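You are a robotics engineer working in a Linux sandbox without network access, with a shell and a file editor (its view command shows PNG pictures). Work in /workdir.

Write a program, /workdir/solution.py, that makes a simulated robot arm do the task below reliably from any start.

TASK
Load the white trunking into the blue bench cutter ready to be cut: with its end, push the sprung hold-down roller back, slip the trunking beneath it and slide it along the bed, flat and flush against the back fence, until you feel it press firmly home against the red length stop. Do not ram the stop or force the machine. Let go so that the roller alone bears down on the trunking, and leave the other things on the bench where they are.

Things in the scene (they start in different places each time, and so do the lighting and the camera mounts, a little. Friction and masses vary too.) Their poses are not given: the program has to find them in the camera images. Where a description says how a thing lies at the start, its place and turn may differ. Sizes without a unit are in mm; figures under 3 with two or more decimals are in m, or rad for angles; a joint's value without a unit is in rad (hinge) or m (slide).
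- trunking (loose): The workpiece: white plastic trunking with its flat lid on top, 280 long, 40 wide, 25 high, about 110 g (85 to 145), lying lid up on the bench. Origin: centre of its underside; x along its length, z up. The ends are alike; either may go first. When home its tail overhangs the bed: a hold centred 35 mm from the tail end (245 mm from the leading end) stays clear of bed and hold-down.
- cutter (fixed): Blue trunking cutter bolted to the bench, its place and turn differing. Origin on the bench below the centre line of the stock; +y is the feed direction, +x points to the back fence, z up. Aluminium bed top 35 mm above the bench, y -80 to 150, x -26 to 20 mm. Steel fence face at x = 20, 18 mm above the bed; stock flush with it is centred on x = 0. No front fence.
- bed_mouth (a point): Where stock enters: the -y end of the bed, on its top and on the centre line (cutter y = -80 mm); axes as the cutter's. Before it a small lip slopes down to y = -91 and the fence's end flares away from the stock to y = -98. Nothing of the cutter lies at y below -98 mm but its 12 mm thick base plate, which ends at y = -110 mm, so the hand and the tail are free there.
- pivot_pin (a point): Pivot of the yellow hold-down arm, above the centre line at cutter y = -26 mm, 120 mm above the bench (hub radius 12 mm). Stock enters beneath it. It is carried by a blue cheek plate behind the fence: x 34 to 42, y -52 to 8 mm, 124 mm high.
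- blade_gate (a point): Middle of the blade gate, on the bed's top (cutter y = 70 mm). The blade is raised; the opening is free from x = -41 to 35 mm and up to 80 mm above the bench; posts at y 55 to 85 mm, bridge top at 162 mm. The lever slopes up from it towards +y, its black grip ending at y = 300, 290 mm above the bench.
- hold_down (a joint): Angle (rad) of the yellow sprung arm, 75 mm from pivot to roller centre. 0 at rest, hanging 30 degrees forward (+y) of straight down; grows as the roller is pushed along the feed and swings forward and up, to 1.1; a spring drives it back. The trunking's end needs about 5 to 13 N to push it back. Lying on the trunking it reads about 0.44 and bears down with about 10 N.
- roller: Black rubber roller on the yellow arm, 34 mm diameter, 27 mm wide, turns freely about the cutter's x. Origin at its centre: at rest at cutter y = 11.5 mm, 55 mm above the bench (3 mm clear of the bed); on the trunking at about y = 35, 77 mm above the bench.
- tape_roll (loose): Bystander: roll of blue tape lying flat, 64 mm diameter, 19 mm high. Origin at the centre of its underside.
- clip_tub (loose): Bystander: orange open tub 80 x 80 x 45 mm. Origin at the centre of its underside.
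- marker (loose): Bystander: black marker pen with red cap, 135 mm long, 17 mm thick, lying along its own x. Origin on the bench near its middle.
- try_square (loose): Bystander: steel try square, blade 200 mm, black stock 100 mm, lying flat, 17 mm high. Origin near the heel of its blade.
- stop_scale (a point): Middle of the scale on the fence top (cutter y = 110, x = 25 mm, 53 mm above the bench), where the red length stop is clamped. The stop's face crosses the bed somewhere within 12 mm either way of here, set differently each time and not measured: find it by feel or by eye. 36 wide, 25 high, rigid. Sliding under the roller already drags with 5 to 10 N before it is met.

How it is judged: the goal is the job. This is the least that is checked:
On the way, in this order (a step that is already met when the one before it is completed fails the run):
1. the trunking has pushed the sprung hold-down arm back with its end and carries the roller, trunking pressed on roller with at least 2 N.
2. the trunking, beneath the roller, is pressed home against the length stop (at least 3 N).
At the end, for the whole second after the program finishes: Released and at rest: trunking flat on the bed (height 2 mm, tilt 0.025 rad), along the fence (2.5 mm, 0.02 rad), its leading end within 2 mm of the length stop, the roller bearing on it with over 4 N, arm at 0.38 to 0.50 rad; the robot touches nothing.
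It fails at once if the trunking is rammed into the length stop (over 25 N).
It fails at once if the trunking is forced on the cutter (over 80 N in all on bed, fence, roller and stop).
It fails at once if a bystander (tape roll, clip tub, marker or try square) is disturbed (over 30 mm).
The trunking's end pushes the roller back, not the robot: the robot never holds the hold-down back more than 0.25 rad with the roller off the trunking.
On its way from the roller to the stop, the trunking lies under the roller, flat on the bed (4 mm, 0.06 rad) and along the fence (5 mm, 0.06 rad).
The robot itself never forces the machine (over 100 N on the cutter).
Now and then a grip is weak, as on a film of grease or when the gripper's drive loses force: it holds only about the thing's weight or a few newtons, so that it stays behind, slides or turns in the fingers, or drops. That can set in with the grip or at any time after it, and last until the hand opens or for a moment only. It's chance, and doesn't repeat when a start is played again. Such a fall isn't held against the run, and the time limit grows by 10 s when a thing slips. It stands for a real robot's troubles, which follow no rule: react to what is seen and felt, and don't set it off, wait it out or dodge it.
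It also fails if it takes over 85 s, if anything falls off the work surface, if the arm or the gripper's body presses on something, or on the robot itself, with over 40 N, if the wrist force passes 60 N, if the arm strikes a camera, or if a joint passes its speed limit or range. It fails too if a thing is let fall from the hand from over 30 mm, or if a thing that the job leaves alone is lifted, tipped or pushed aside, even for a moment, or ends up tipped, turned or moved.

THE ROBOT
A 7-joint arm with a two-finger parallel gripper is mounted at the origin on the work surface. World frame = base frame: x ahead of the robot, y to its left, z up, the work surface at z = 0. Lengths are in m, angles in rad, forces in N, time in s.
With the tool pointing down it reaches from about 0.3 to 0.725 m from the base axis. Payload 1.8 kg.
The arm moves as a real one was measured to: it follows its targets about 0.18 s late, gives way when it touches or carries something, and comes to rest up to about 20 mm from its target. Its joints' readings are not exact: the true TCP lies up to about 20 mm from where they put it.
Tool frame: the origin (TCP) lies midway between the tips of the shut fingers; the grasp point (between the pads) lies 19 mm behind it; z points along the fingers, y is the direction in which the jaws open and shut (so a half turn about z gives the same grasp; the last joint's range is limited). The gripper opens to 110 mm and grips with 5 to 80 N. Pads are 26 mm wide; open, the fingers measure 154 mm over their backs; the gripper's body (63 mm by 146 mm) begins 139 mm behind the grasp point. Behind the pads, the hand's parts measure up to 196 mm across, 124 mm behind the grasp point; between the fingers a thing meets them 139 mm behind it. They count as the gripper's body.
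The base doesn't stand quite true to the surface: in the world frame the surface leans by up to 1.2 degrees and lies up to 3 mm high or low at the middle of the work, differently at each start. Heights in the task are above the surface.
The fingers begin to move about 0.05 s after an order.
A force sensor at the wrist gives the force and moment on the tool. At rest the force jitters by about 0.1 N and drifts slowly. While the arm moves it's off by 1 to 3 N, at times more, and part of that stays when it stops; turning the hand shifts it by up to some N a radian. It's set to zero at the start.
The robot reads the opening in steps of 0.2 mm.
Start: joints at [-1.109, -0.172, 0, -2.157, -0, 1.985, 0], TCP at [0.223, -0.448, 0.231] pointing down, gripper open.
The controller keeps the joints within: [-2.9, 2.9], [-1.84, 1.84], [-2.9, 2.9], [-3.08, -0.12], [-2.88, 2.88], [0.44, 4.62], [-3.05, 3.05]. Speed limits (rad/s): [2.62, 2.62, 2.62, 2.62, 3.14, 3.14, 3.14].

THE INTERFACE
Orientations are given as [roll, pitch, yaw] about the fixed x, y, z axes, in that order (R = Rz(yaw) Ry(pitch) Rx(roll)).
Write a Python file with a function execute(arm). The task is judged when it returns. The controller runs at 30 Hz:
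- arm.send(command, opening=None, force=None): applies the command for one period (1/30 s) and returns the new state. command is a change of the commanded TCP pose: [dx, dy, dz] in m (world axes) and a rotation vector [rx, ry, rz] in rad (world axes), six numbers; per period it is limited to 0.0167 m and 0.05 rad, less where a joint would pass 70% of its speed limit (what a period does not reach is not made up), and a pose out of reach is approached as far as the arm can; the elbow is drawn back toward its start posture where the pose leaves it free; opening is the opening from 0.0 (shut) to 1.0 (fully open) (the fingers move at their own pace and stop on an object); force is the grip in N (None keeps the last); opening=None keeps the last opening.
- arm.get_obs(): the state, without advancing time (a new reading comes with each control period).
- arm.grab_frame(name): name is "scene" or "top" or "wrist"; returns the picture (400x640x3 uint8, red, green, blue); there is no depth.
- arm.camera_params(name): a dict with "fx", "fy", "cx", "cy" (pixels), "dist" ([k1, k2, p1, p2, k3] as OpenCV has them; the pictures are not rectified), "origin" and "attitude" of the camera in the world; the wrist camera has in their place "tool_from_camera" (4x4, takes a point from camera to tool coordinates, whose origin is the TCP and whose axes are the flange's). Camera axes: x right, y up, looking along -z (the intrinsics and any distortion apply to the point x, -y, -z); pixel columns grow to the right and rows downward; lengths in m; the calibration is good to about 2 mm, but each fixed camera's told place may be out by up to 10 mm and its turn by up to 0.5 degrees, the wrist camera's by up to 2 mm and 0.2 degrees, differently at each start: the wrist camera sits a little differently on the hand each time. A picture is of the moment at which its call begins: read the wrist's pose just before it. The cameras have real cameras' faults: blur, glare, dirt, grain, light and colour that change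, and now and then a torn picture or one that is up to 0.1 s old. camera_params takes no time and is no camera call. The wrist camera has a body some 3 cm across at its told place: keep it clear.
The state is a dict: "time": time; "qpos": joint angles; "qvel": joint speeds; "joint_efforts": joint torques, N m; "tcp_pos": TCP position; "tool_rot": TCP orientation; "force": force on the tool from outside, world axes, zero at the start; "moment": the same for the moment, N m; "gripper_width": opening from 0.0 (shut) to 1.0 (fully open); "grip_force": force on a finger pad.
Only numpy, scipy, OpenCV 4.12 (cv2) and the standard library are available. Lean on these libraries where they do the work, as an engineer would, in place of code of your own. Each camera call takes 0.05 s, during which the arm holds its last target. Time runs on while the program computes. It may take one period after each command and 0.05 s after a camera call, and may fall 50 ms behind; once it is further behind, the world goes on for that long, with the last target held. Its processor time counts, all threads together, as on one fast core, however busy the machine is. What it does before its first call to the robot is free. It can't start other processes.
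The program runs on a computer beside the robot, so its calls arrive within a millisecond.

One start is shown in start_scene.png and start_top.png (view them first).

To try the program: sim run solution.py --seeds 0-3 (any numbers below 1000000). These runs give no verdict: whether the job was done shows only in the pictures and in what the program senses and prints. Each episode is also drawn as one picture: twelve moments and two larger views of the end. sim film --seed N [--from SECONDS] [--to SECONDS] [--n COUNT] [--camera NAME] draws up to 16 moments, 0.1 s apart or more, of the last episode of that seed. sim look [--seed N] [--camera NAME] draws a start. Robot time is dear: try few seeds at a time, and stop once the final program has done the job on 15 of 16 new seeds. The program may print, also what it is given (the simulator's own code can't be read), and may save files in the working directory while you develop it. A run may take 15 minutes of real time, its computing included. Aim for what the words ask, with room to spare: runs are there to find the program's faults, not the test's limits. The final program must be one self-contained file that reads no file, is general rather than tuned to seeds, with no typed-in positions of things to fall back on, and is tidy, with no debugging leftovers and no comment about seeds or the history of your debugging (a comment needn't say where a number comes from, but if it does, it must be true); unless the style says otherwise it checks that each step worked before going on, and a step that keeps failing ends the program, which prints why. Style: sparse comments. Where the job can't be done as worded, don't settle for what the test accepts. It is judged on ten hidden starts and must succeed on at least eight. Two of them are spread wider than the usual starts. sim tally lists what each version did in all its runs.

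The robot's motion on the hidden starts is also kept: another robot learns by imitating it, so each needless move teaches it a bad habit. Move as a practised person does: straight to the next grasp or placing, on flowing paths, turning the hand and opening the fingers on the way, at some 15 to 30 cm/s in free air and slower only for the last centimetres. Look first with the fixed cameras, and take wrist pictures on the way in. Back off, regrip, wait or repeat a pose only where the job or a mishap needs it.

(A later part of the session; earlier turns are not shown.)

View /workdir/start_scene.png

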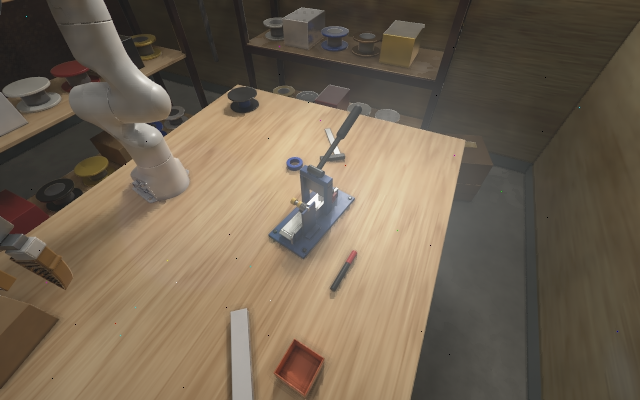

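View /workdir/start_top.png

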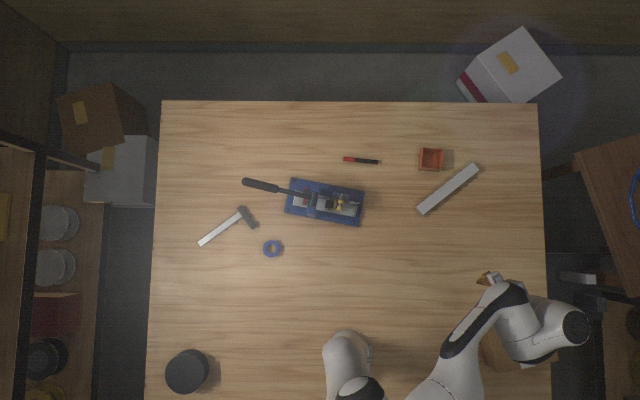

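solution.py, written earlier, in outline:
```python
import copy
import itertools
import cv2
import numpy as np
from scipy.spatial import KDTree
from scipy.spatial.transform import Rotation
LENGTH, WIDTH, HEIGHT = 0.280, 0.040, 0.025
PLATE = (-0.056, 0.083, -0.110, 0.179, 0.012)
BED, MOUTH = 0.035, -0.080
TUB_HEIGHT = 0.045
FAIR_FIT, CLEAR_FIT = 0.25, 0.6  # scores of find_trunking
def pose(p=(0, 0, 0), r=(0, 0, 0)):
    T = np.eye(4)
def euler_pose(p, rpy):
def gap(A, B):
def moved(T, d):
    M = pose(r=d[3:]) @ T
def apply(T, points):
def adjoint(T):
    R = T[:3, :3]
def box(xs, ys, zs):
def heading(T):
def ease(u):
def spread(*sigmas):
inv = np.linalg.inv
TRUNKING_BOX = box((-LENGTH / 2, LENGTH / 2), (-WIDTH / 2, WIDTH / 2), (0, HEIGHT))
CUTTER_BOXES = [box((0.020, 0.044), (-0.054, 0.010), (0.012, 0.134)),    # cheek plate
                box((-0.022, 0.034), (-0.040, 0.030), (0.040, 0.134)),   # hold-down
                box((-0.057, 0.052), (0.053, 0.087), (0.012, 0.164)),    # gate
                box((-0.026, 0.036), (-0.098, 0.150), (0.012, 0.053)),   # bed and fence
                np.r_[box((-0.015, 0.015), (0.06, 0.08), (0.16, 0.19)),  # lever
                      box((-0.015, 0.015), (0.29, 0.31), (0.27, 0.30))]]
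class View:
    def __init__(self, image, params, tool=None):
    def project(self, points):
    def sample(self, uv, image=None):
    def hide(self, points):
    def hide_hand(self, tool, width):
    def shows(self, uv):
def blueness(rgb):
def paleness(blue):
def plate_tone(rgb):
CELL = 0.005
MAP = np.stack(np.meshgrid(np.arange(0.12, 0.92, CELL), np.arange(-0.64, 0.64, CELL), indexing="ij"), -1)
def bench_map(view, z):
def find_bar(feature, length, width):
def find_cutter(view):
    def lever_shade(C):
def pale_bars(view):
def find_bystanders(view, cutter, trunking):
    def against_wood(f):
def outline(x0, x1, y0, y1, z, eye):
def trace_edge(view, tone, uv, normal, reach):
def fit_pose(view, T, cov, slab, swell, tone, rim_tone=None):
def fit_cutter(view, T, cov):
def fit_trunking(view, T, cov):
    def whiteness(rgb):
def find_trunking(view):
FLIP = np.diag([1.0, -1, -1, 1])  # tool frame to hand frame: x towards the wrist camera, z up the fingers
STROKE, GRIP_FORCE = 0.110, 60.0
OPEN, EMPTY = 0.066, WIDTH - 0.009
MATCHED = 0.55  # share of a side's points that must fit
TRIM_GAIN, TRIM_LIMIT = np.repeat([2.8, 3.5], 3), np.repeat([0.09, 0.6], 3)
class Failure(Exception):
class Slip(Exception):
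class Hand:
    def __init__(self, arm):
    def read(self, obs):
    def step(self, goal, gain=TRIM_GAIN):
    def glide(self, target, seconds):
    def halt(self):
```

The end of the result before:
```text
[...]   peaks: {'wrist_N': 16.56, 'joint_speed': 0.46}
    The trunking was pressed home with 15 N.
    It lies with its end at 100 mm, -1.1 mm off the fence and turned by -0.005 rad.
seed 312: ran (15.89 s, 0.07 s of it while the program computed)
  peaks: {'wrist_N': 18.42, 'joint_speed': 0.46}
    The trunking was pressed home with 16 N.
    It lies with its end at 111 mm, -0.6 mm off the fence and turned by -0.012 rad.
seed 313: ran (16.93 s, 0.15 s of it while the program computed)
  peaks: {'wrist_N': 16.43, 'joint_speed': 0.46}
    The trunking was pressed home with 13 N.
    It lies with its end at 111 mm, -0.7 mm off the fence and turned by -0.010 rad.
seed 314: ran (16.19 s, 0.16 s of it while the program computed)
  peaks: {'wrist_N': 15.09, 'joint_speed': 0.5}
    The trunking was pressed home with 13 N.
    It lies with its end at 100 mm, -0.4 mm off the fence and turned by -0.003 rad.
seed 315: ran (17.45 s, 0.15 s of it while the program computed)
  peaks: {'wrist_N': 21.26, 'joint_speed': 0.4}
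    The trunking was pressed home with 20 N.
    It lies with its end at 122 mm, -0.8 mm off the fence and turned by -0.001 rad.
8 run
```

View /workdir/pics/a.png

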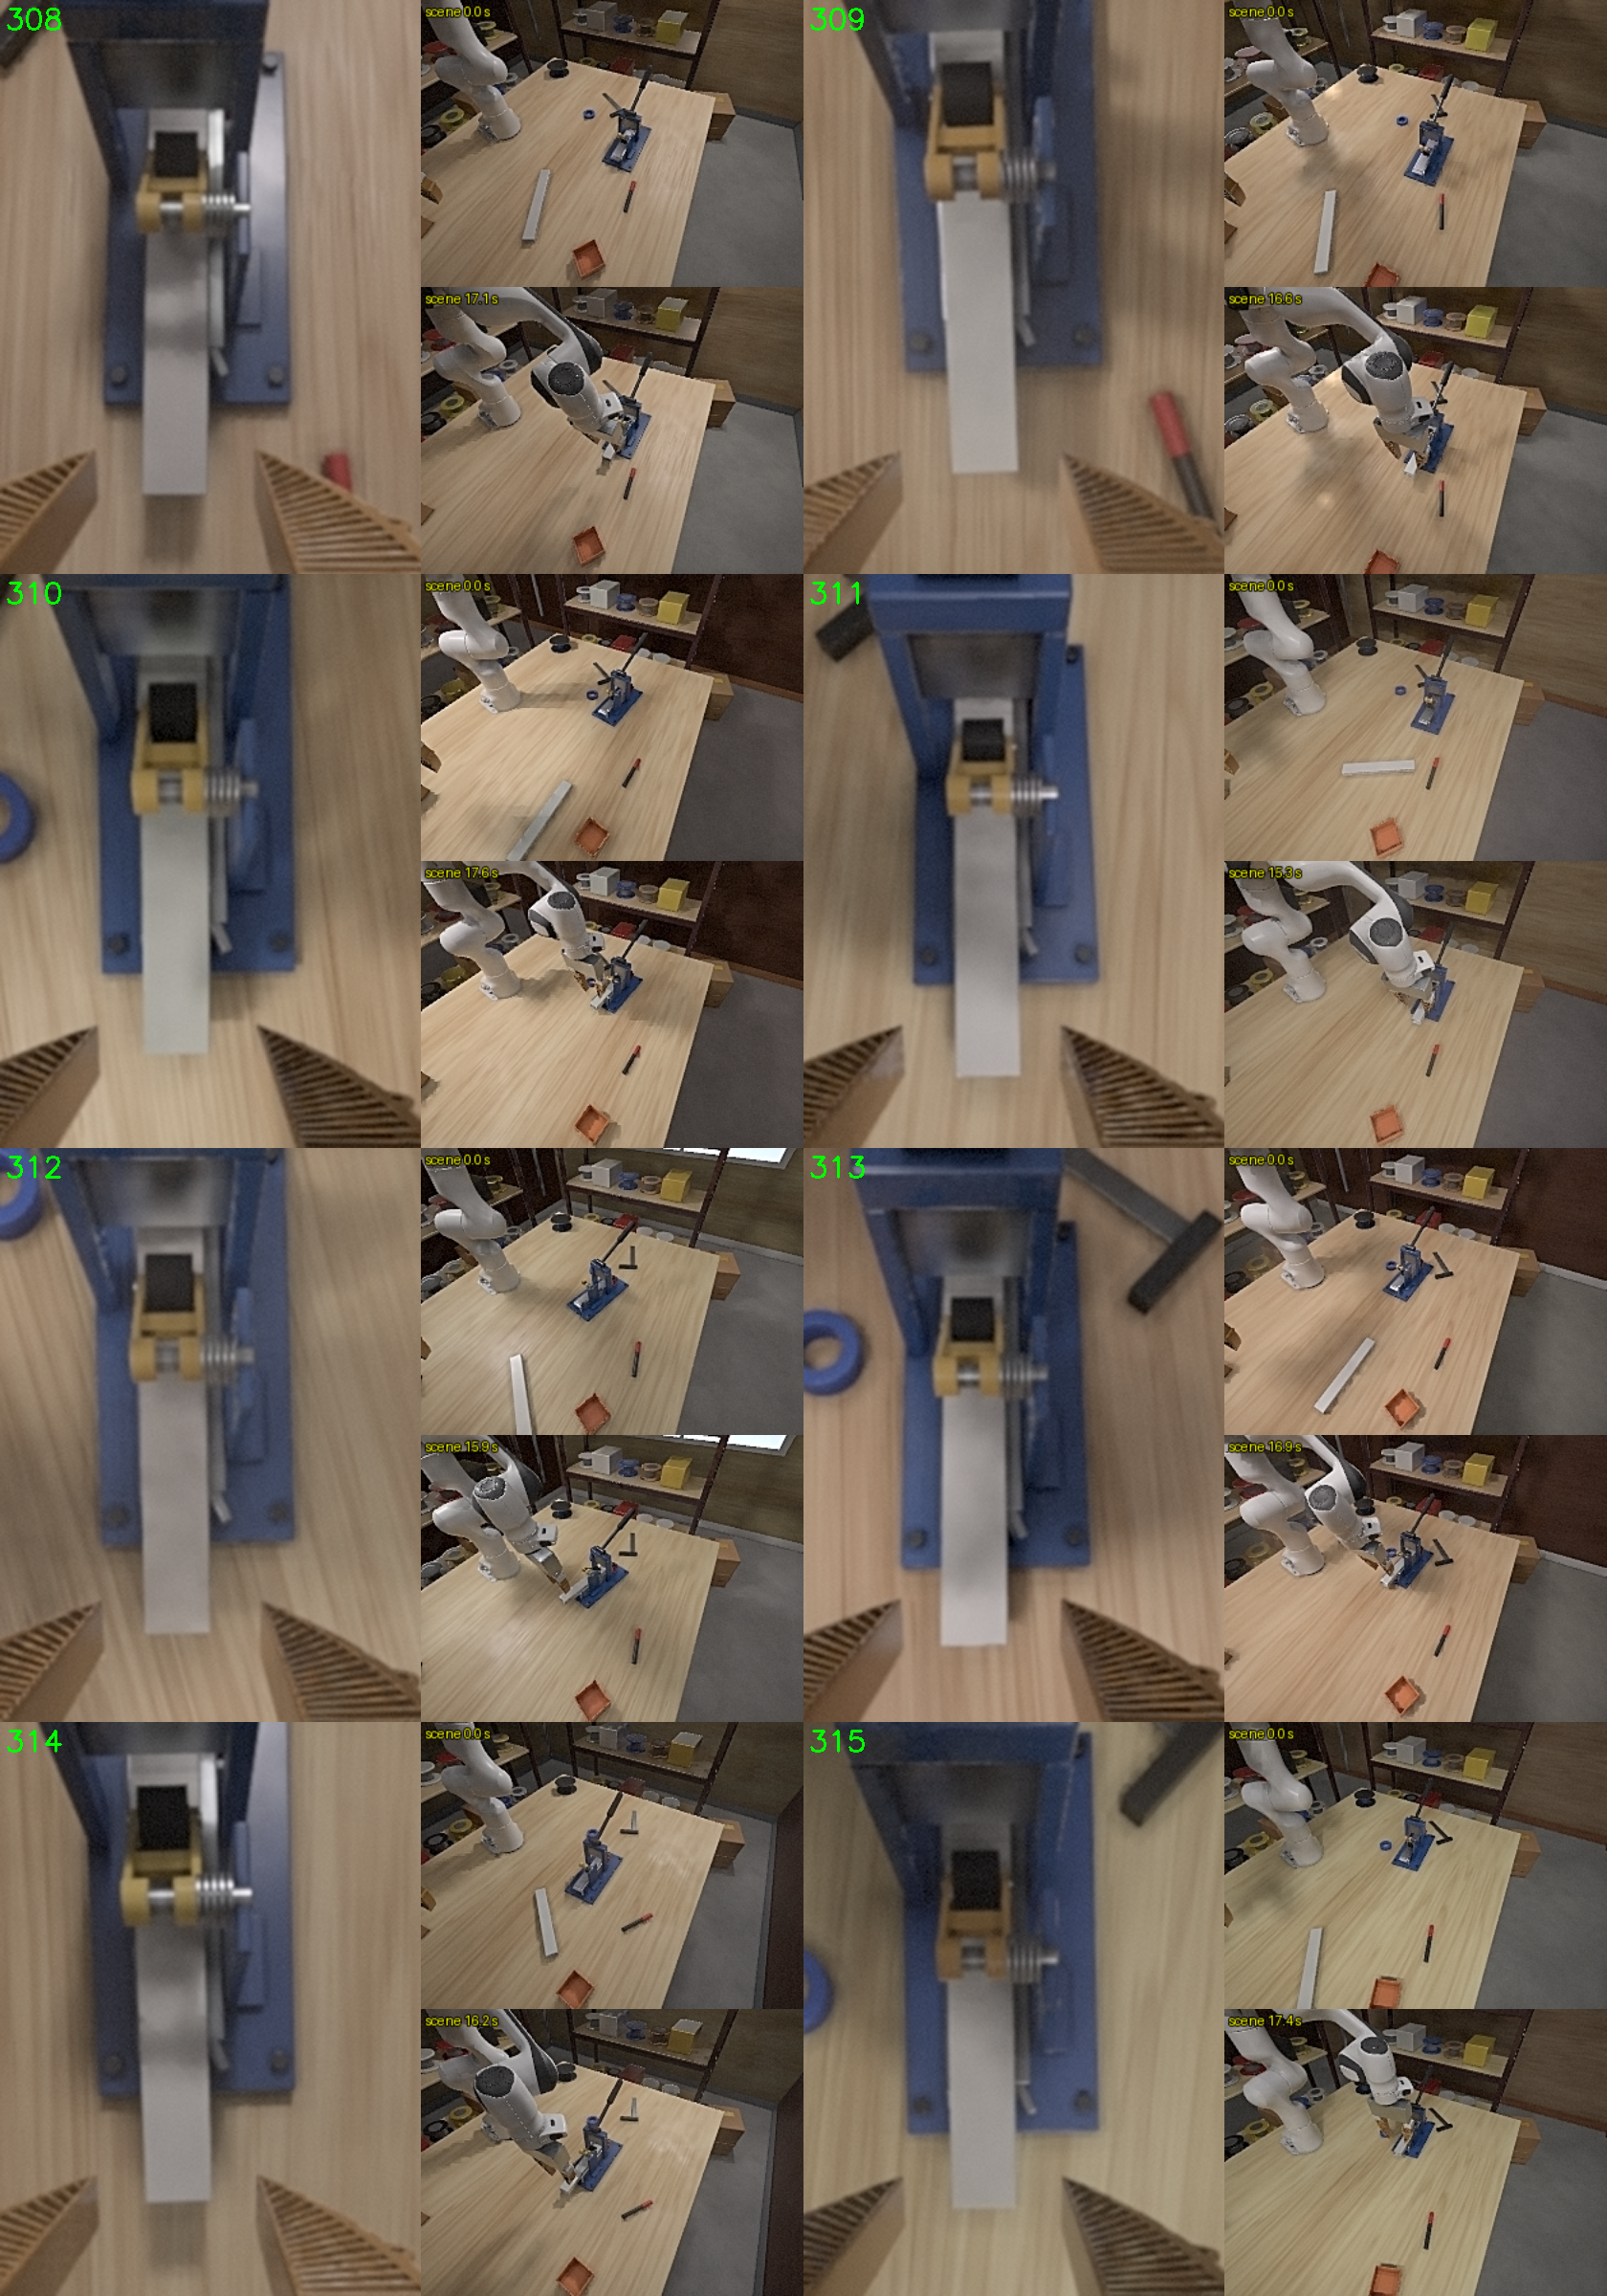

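```bash
cd /workdir && python3 -c "
import cv2,glob,numpy as np
o=[cv2.resize(cv2.imread(glob.glob(f'pics/film_*_{s}.png')[-1])[700:940,230:350],None,fx=5,fy=5,interpolation=cv2.INTER_CUBIC) for s in (310,314)]
cv2.imwrite('pics/a.png',np.uint8((np.hstack(o)/255.)**.6*255))"; sim tally | tail -45; md5sum solution.py; grep -n "#" solution.py | cut -c1-140; grep -ci "seed\|debug\|open(" solution.py; grep -ni "seed\|debug\| open(" solution.py
```

View /workdir/pics/a.png

```text
versions 1-13: 38 runs
version 14, inj2.py: 1 runs, on seeds 36; peak wrist force 17 N, highest fall 0 mm, largest shift of a thing to be left alone 0 mm
version 15, inj3.py: 1 runs, on seeds 37; peak wrist force 16 N, highest fall 0 mm, largest shift of a thing to be left alone 0 mm
version 16, inj4.py: 1 runs, on seeds 40; peak wrist force 17 N, highest fall 16 mm, largest shift of a thing to be left alone 0 mm
version 17, inj5.py: 1 runs, on seeds 41; peak wrist force 16 N, highest fall 4 mm, largest shift of a thing to be left alone 0 mm
version 18, inj5.py: 1 runs, on seeds 41; peak wrist force 21 N, highest fall 6 mm, largest shift of a thing to be left alone 0 mm
version 19, inj6.py: 1 runs, on seeds 42; peak wrist force 19 N, highest fall 25 mm, largest shift of a thing to be left alone 0 mm
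version 20, inj2.py: 1 runs, on seeds 44; peak wrist force 16 N, highest fall 0 mm, largest shift of a thing to be left alone 0 mm
version 21, solution.py: 4 runs, on seeds 100-103; peak wrist force 17 N, highest fall 0 mm, largest shift of a thing to be left alone 0 mm
version 22, dev.py: 1 runs, on seeds 103; peak wrist force 15 N, highest fall 0 mm, largest shift of a thing to be left alone 0 mm
version 23, dev.py: 4 runs, on seeds 11,50,63,202; peak wrist force 19 N, highest fall 0 mm, largest shift of a thing to be left alone 6 mm
version 24, solution.py: 8 runs, on seeds 200-207; peak wrist force 21 N, highest fall 0 mm, largest shift of a thing to be left alone 0 mm
version 25, solution.py as it stands: 16 runs, on seeds 300-315; peak wrist force 21 N, highest fall 0 mm, largest shift of a thing to be left alone 0 mm
1834455c3b5b261340bed3378e99863e  solution.py
12:# Trunking frame: x towards the leading end, origin under its middle.
14:# Cutter frame: y along the feed, x towards the fence. The base plate's outline is measured from pictures.
18:FAIR_FIT, CLEAR_FIT = 0.25, 0.6  # scores of find_trunking
71:CUTTER_BOXES = [box((0.020, 0.044), (-0.054, 0.010), (0.012, 0.134)),    # cheek plate
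72:                box((-0.022, 0.034), (-0.040, 0.030), (0.040, 0.134)),   # hold-down
73:                box((-0.057, 0.052), (0.053, 0.087), (0.012, 0.164)),    # gate
74:                box((-0.026, 0.036), (-0.098, 0.150), (0.012, 0.053)),   # bed and fence
75:                np.r_[box((-0.015, 0.015), (0.06, 0.08), (0.16, 0.19)),  # lever
136:# ---------------------------------------------------------------- coarse search on a map of the bench
217:# ---------------------------------------------------------------- fine poses from outline edges
246:    # The tone is not linear in the pixels' mix, so the edge is placed on the colour step itself.
255:    # Steps in hue alone are much less sharp than steps in brightness.
272:    # Further unknowns: the picture's age, how far blur swells the outline, and a bias for each side.
319:    # The lid's colour is taken along the palest line that may lie on it.
335:    # Nothing counts as much less white than the wood, or edges between wood and other things would win.
353:# ---------------------------------------------------------------- the arm
355:FLIP = np.diag([1.0, -1, -1, 1])  # tool frame to hand frame: x towards the wrist camera, z up the fingers
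358:MATCHED = 0.55  # share of a side's points that must fit
395:        # Two first-order lags stand for the arm's delay.
436:    # A hand nearly in line with the forearm makes the elbow swing about.
454:        self.corners = corners  # whether one corner in view is enough
473:# ---------------------------------------------------------------- the job
475:HOLD = 0.033 - LENGTH / 2   # where the fingertips go along the trunking
476:CARRY = 0.075               # height of its underside when carried
477:HOVER, SEAT, AT_ROLLER, UNDER_ROLLER = -0.085, -0.040, -0.006, 0.029   # cutter y of the leading end
479:CLEARANCE = 0.006           # from the fence, until the trunking is on the bed
480:HOME_FORCE = 6.0            # on top of the drag
481:TOE_IN = 0.016              # turn towards the fence, taken up by the soft pads
482:SNUG_FORCE = 5.5            # against the fence
483:DROOP = 0.02                # of the trunking in the soft pads
522:        # The trunking in the hand: as steered by, as first gripped, and as last seen.
558:    # -- watching
570:                # The fixed camera's error is much the same for both.
604:        # Its tilt is seen only roughly, so a small droop is taken as the usual one.
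654:    # -- steps
690:            # It cannot lie lower than bed and bench allow.
696:        # The pads square the trunking up, leaving only its place between them as it was seen.
838:    # -- mishaps
901:        # The roller can have pushed it back.
2
```

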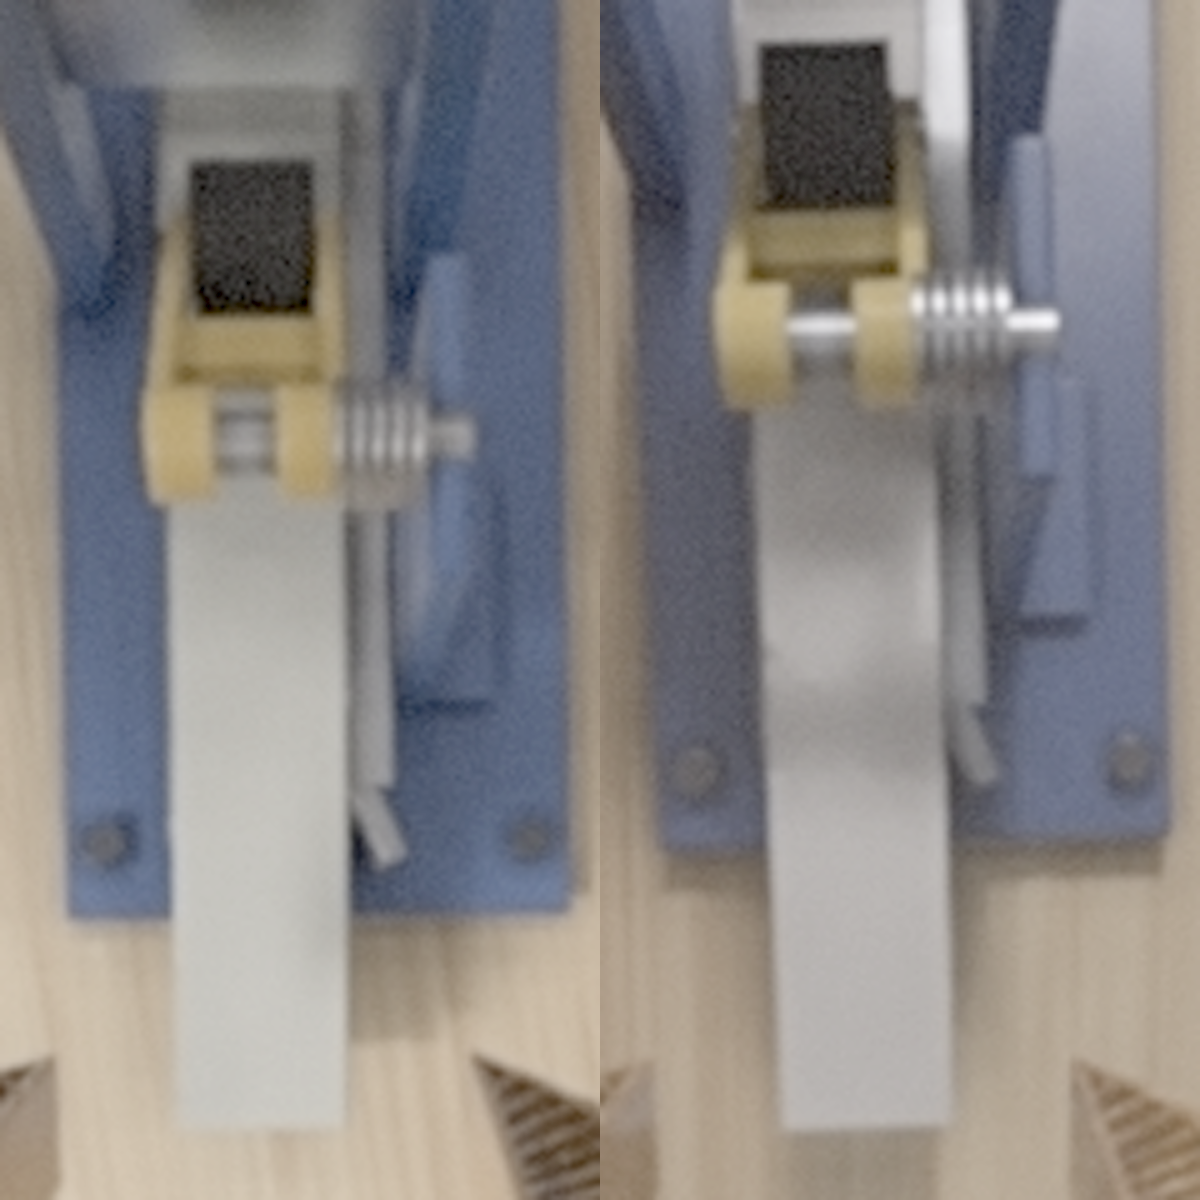

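```bash
cd /workdir && sim tally --help | head; cat > by.py <<'E'
from solution import *; import pickle,glob
o=[]
for f in sorted(glob.glob('d/run_*')):
    D=pickle.load(open(f,'rb')); a=cv2.imdecode(D['V'][0][1],1); b=D['fin']['top'][0]
    c=[cv2.resize(x[100:290,290:520,::-1],None,fx=3,fy=3,interpolation=cv2.INTER_CUBIC) for x in (a,b)]
    g=[cv2.cvtColor(x,cv2.COLOR_BGR2GRAY).astype(float) for x in c]; g=[np.uint8(np.clip(x/np.median(x)*150,0,255)) for x in g]
    r=np.hstack(c+[np.dstack([g[0],g[1],g[1]])]); cv2.putText(r,f[6:13],(5,25),0,.8,(0,255,0),2); o.append(r)
cv2.imwrite('pics/a.png',np.vstack(o))
E
python3 by.py
```

View /workdir/pics/a.png

```text
usage: sim tally [-h] [program]

positional arguments:
  program

options:
  -h, --help  show this help message and exit
```

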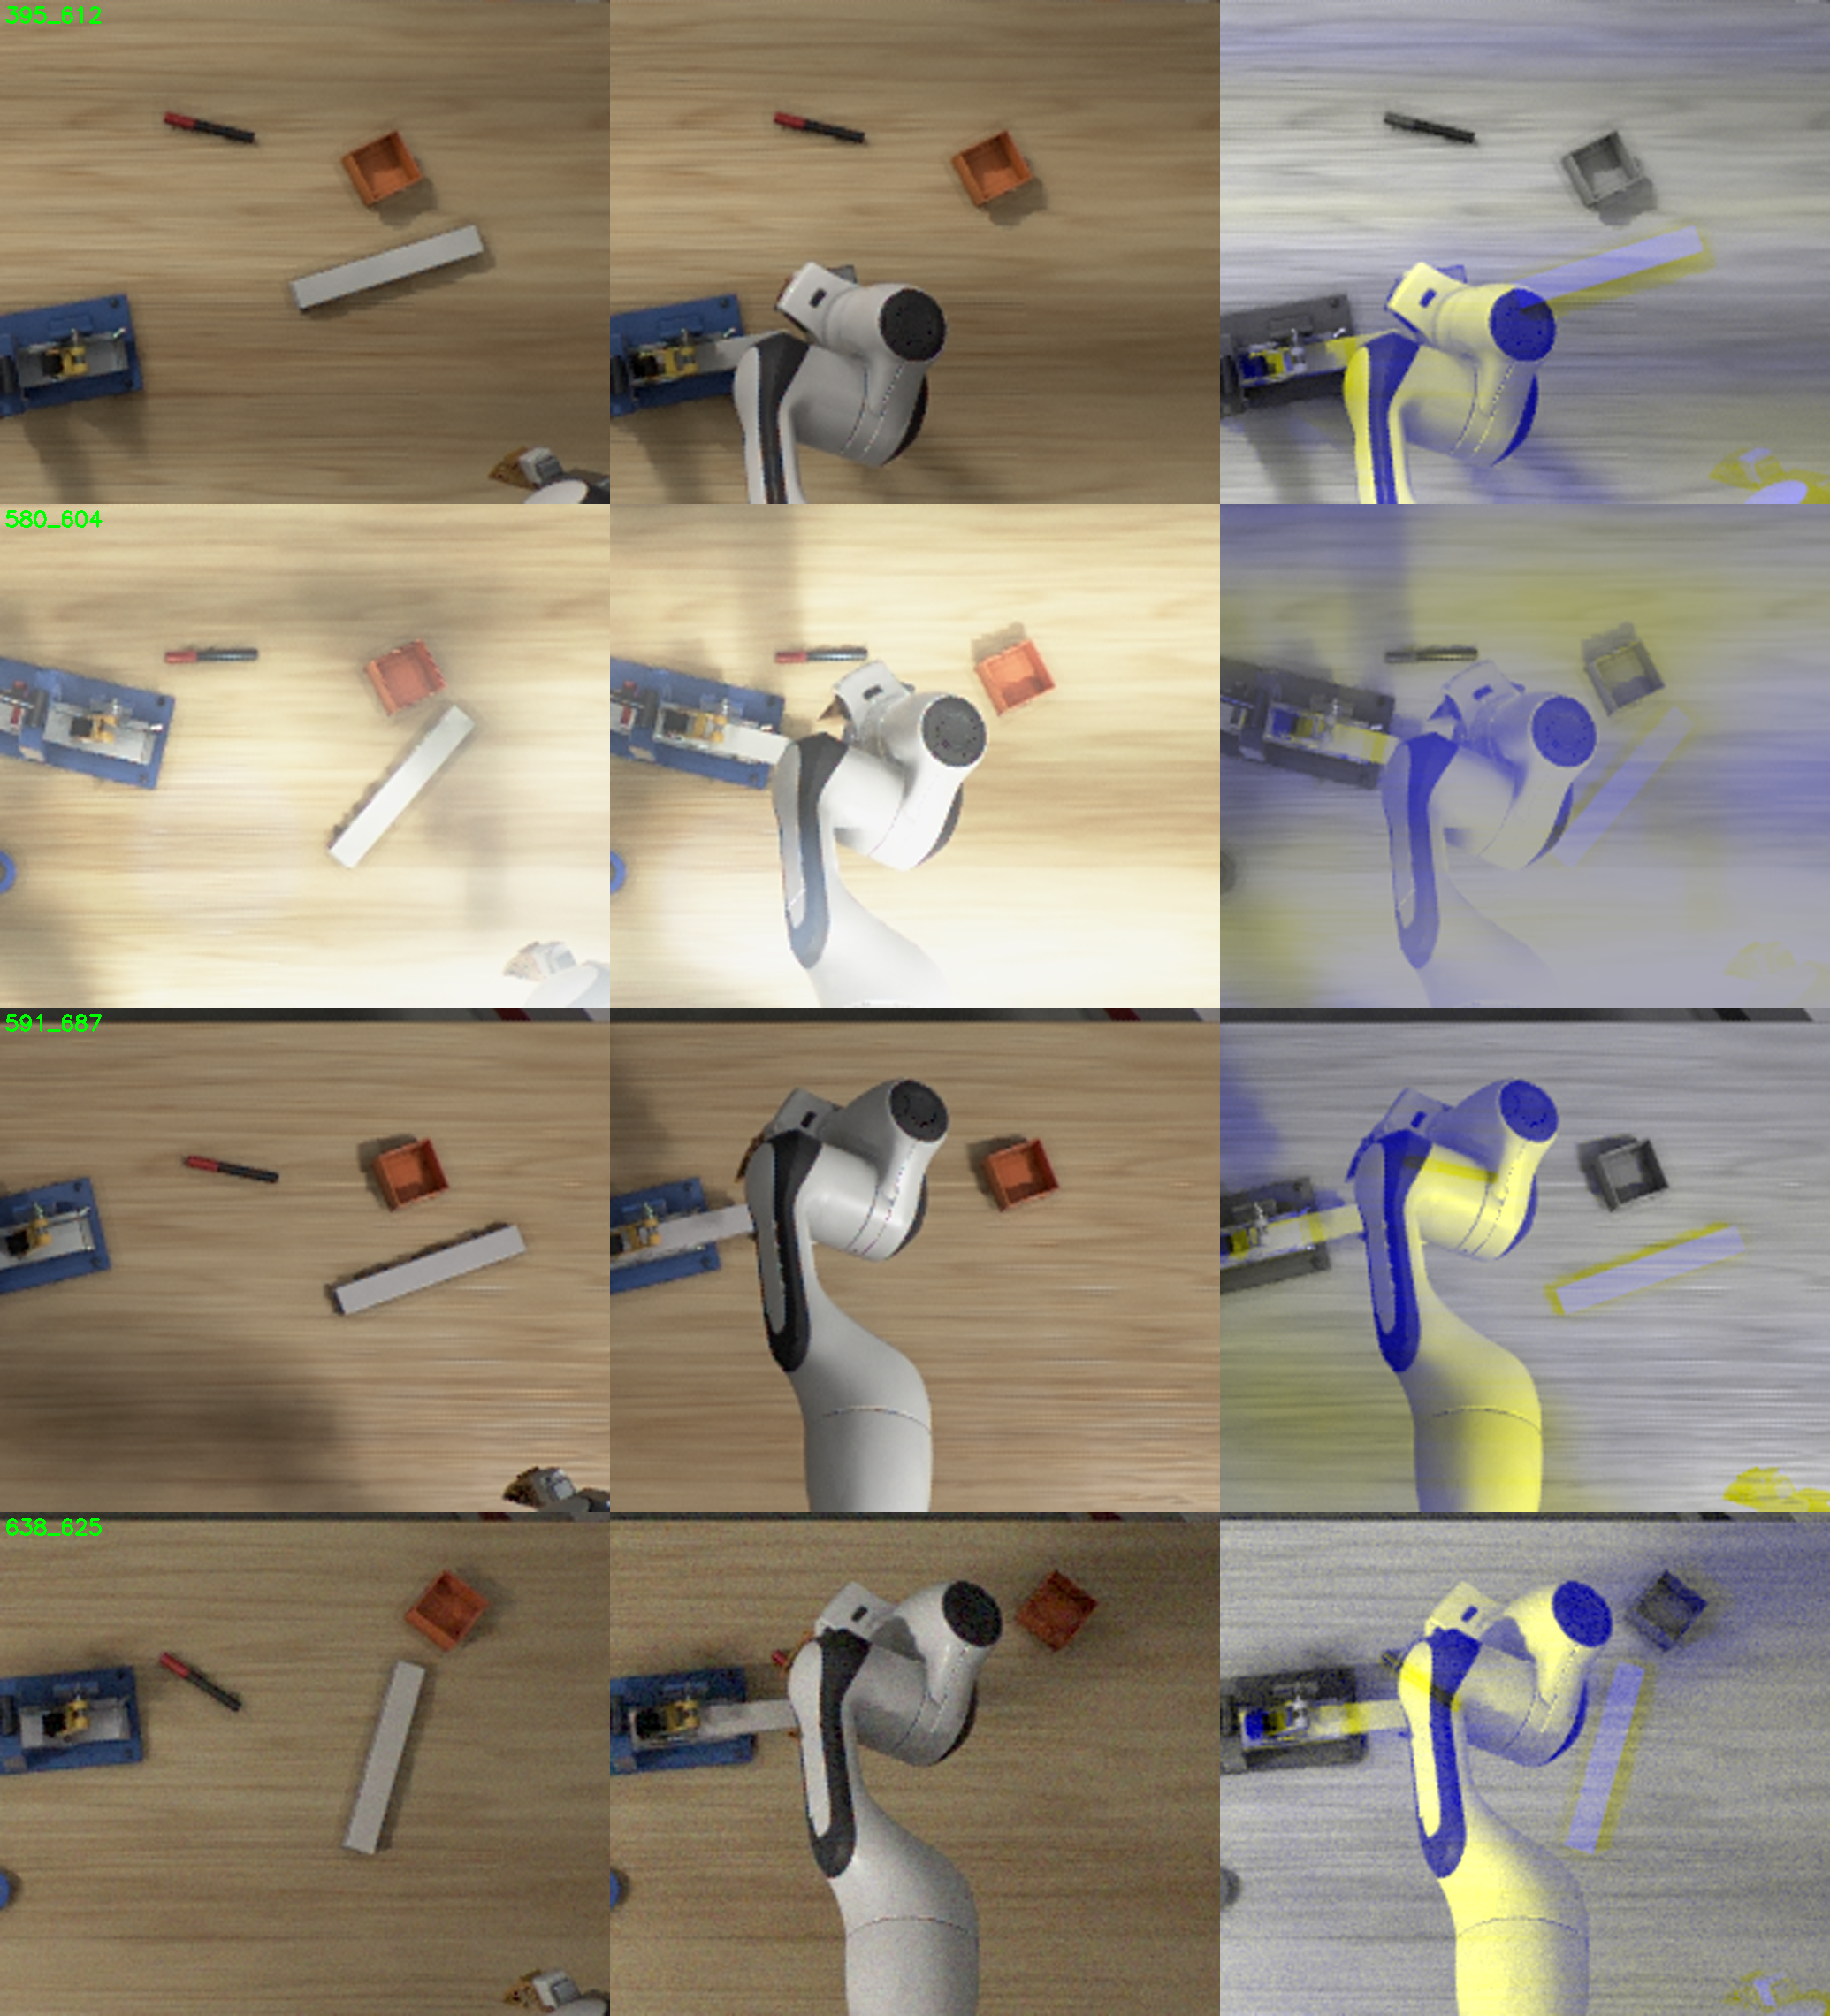

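```bash
cd /workdir && python3 - <<'E'
from solution import *; import pickle,dbg
D=pickle.load(open('d/run_638_625.pkl','rb')); fr={}
for t,im,p,T,*_ in D['V']:
    if 4.8<t<12.3: fr[t]=im
ims=[]
for t in list(fr)[::1]:
    im=cv2.imdecode(fr[t],1)[:300,120:520,::-1].copy(); cv2.putText(im,'%.2f'%t,(5,25),0,.8,(255,255,255),2); ims.append(im)
cv2.imwrite('pics/a.png',dbg.grid(ims[:20],5))
for l in D['L']:
    if 5<l['t']<8 and round(l['t']*30)%6==0: print('%.2f'%l['t'],l['ph'],(inv(l['C'])@l['pose']@l['latest']@LEAD)[:3,3].round(3),((l['o']['force']-l['tare'])).round(1))
E
sim film --seed 50 --n 4; sim tally dev.py | tail -20
```

View /workdir/pics/a.png

```text
5.60 carry [ 0.019 -0.287  0.069] [-0.5 -0.5 -0.8]
5.80 set_down [ 0.021 -0.261  0.053] [ 3.2  0.  -0.6]
6.00 set_down [ 0.02  -0.263  0.05 ] [ 0.2 -1.3 -1.6]
6.20 set_down [ 0.022 -0.266  0.05 ] [ 0.2 -1.1 -1.3]
6.40 set_down [ 0.026 -0.265  0.051] [ 0.5 -0.8 -0.9]
6.60 set_down [ 0.03  -0.265  0.051] [ 0.4 -1.2 -0.7]
6.80 set_down [ 0.03  -0.265  0.04 ] [ 0.2 -1.  -0.4]
7.00 set_down [ 0.03  -0.265  0.023] [ 0.5 -1.1 -0.9]
7.20 set_down [ 0.031 -0.266  0.01 ] [ 0.6 -1.1 -0.2]
7.40 set_down [ 0.031 -0.264  0.005] [ 0.5 -0.9 -1.2]
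7.60 set_down [ 0.031 -0.263  0.002] [ 0.2 -1.3 -0.8]
7.80 set_down [ 0.031 -0.262 -0.   ] [ 0.1 -1.5 -0.2]
picture: /workdir/pics/part_5_50.png
versions 1-13: 38 runs
version 14, inj2.py: 1 runs, on seeds 36; peak wrist force 17 N, highest fall 0 mm, largest shift of a thing to be left alone 0 mm
version 15, inj3.py: 1 runs, on seeds 37; peak wrist force 16 N, highest fall 0 mm, largest shift of a thing to be left alone 0 mm
version 16, inj4.py: 1 runs, on seeds 40; peak wrist force 17 N, highest fall 16 mm, largest shift of a thing to be left alone 0 mm
version 17, inj5.py: 1 runs, on seeds 41; peak wrist force 16 N, highest fall 4 mm, largest shift of a thing to be left alone 0 mm
version 18, inj5.py: 1 runs, on seeds 41; peak wrist force 21 N, highest fall 6 mm, largest shift of a thing to be left alone 0 mm
version 19, inj6.py: 1 runs, on seeds 42; peak wrist force 19 N, highest fall 25 mm, largest shift of a thing to be left alone 0 mm
version 20, inj2.py: 1 runs, on seeds 44; peak wrist force 16 N, highest fall 0 mm, largest shift of a thing to be left alone 0 mm
version 21, solution.py: 4 runs, on seeds 100-103; peak wrist force 17 N, highest fall 0 mm, largest shift of a thing to be left alone 0 mm
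version 22, dev.py: 1 runs, on seeds 103; peak wrist force 15 N, highest fall 0 mm, largest shift of a thing to be left alone 0 mm
version 23, dev.py: 4 runs, on seeds 11,50,63,202; peak wrist force 19 N, highest fall 0 mm, largest shift of a thing to be left alone 6 mm
version 24, solution.py: 8 runs, on seeds 200-207; peak wrist force 21 N, highest fall 0 mm, largest shift of a thing to be left alone 0 mm
version 25, solution.py: 16 runs, on seeds 300-315; peak wrist force 21 N, highest fall 0 mm, largest shift of a thing to be left alone 0 mm
The program as it stands hasn't run.
```

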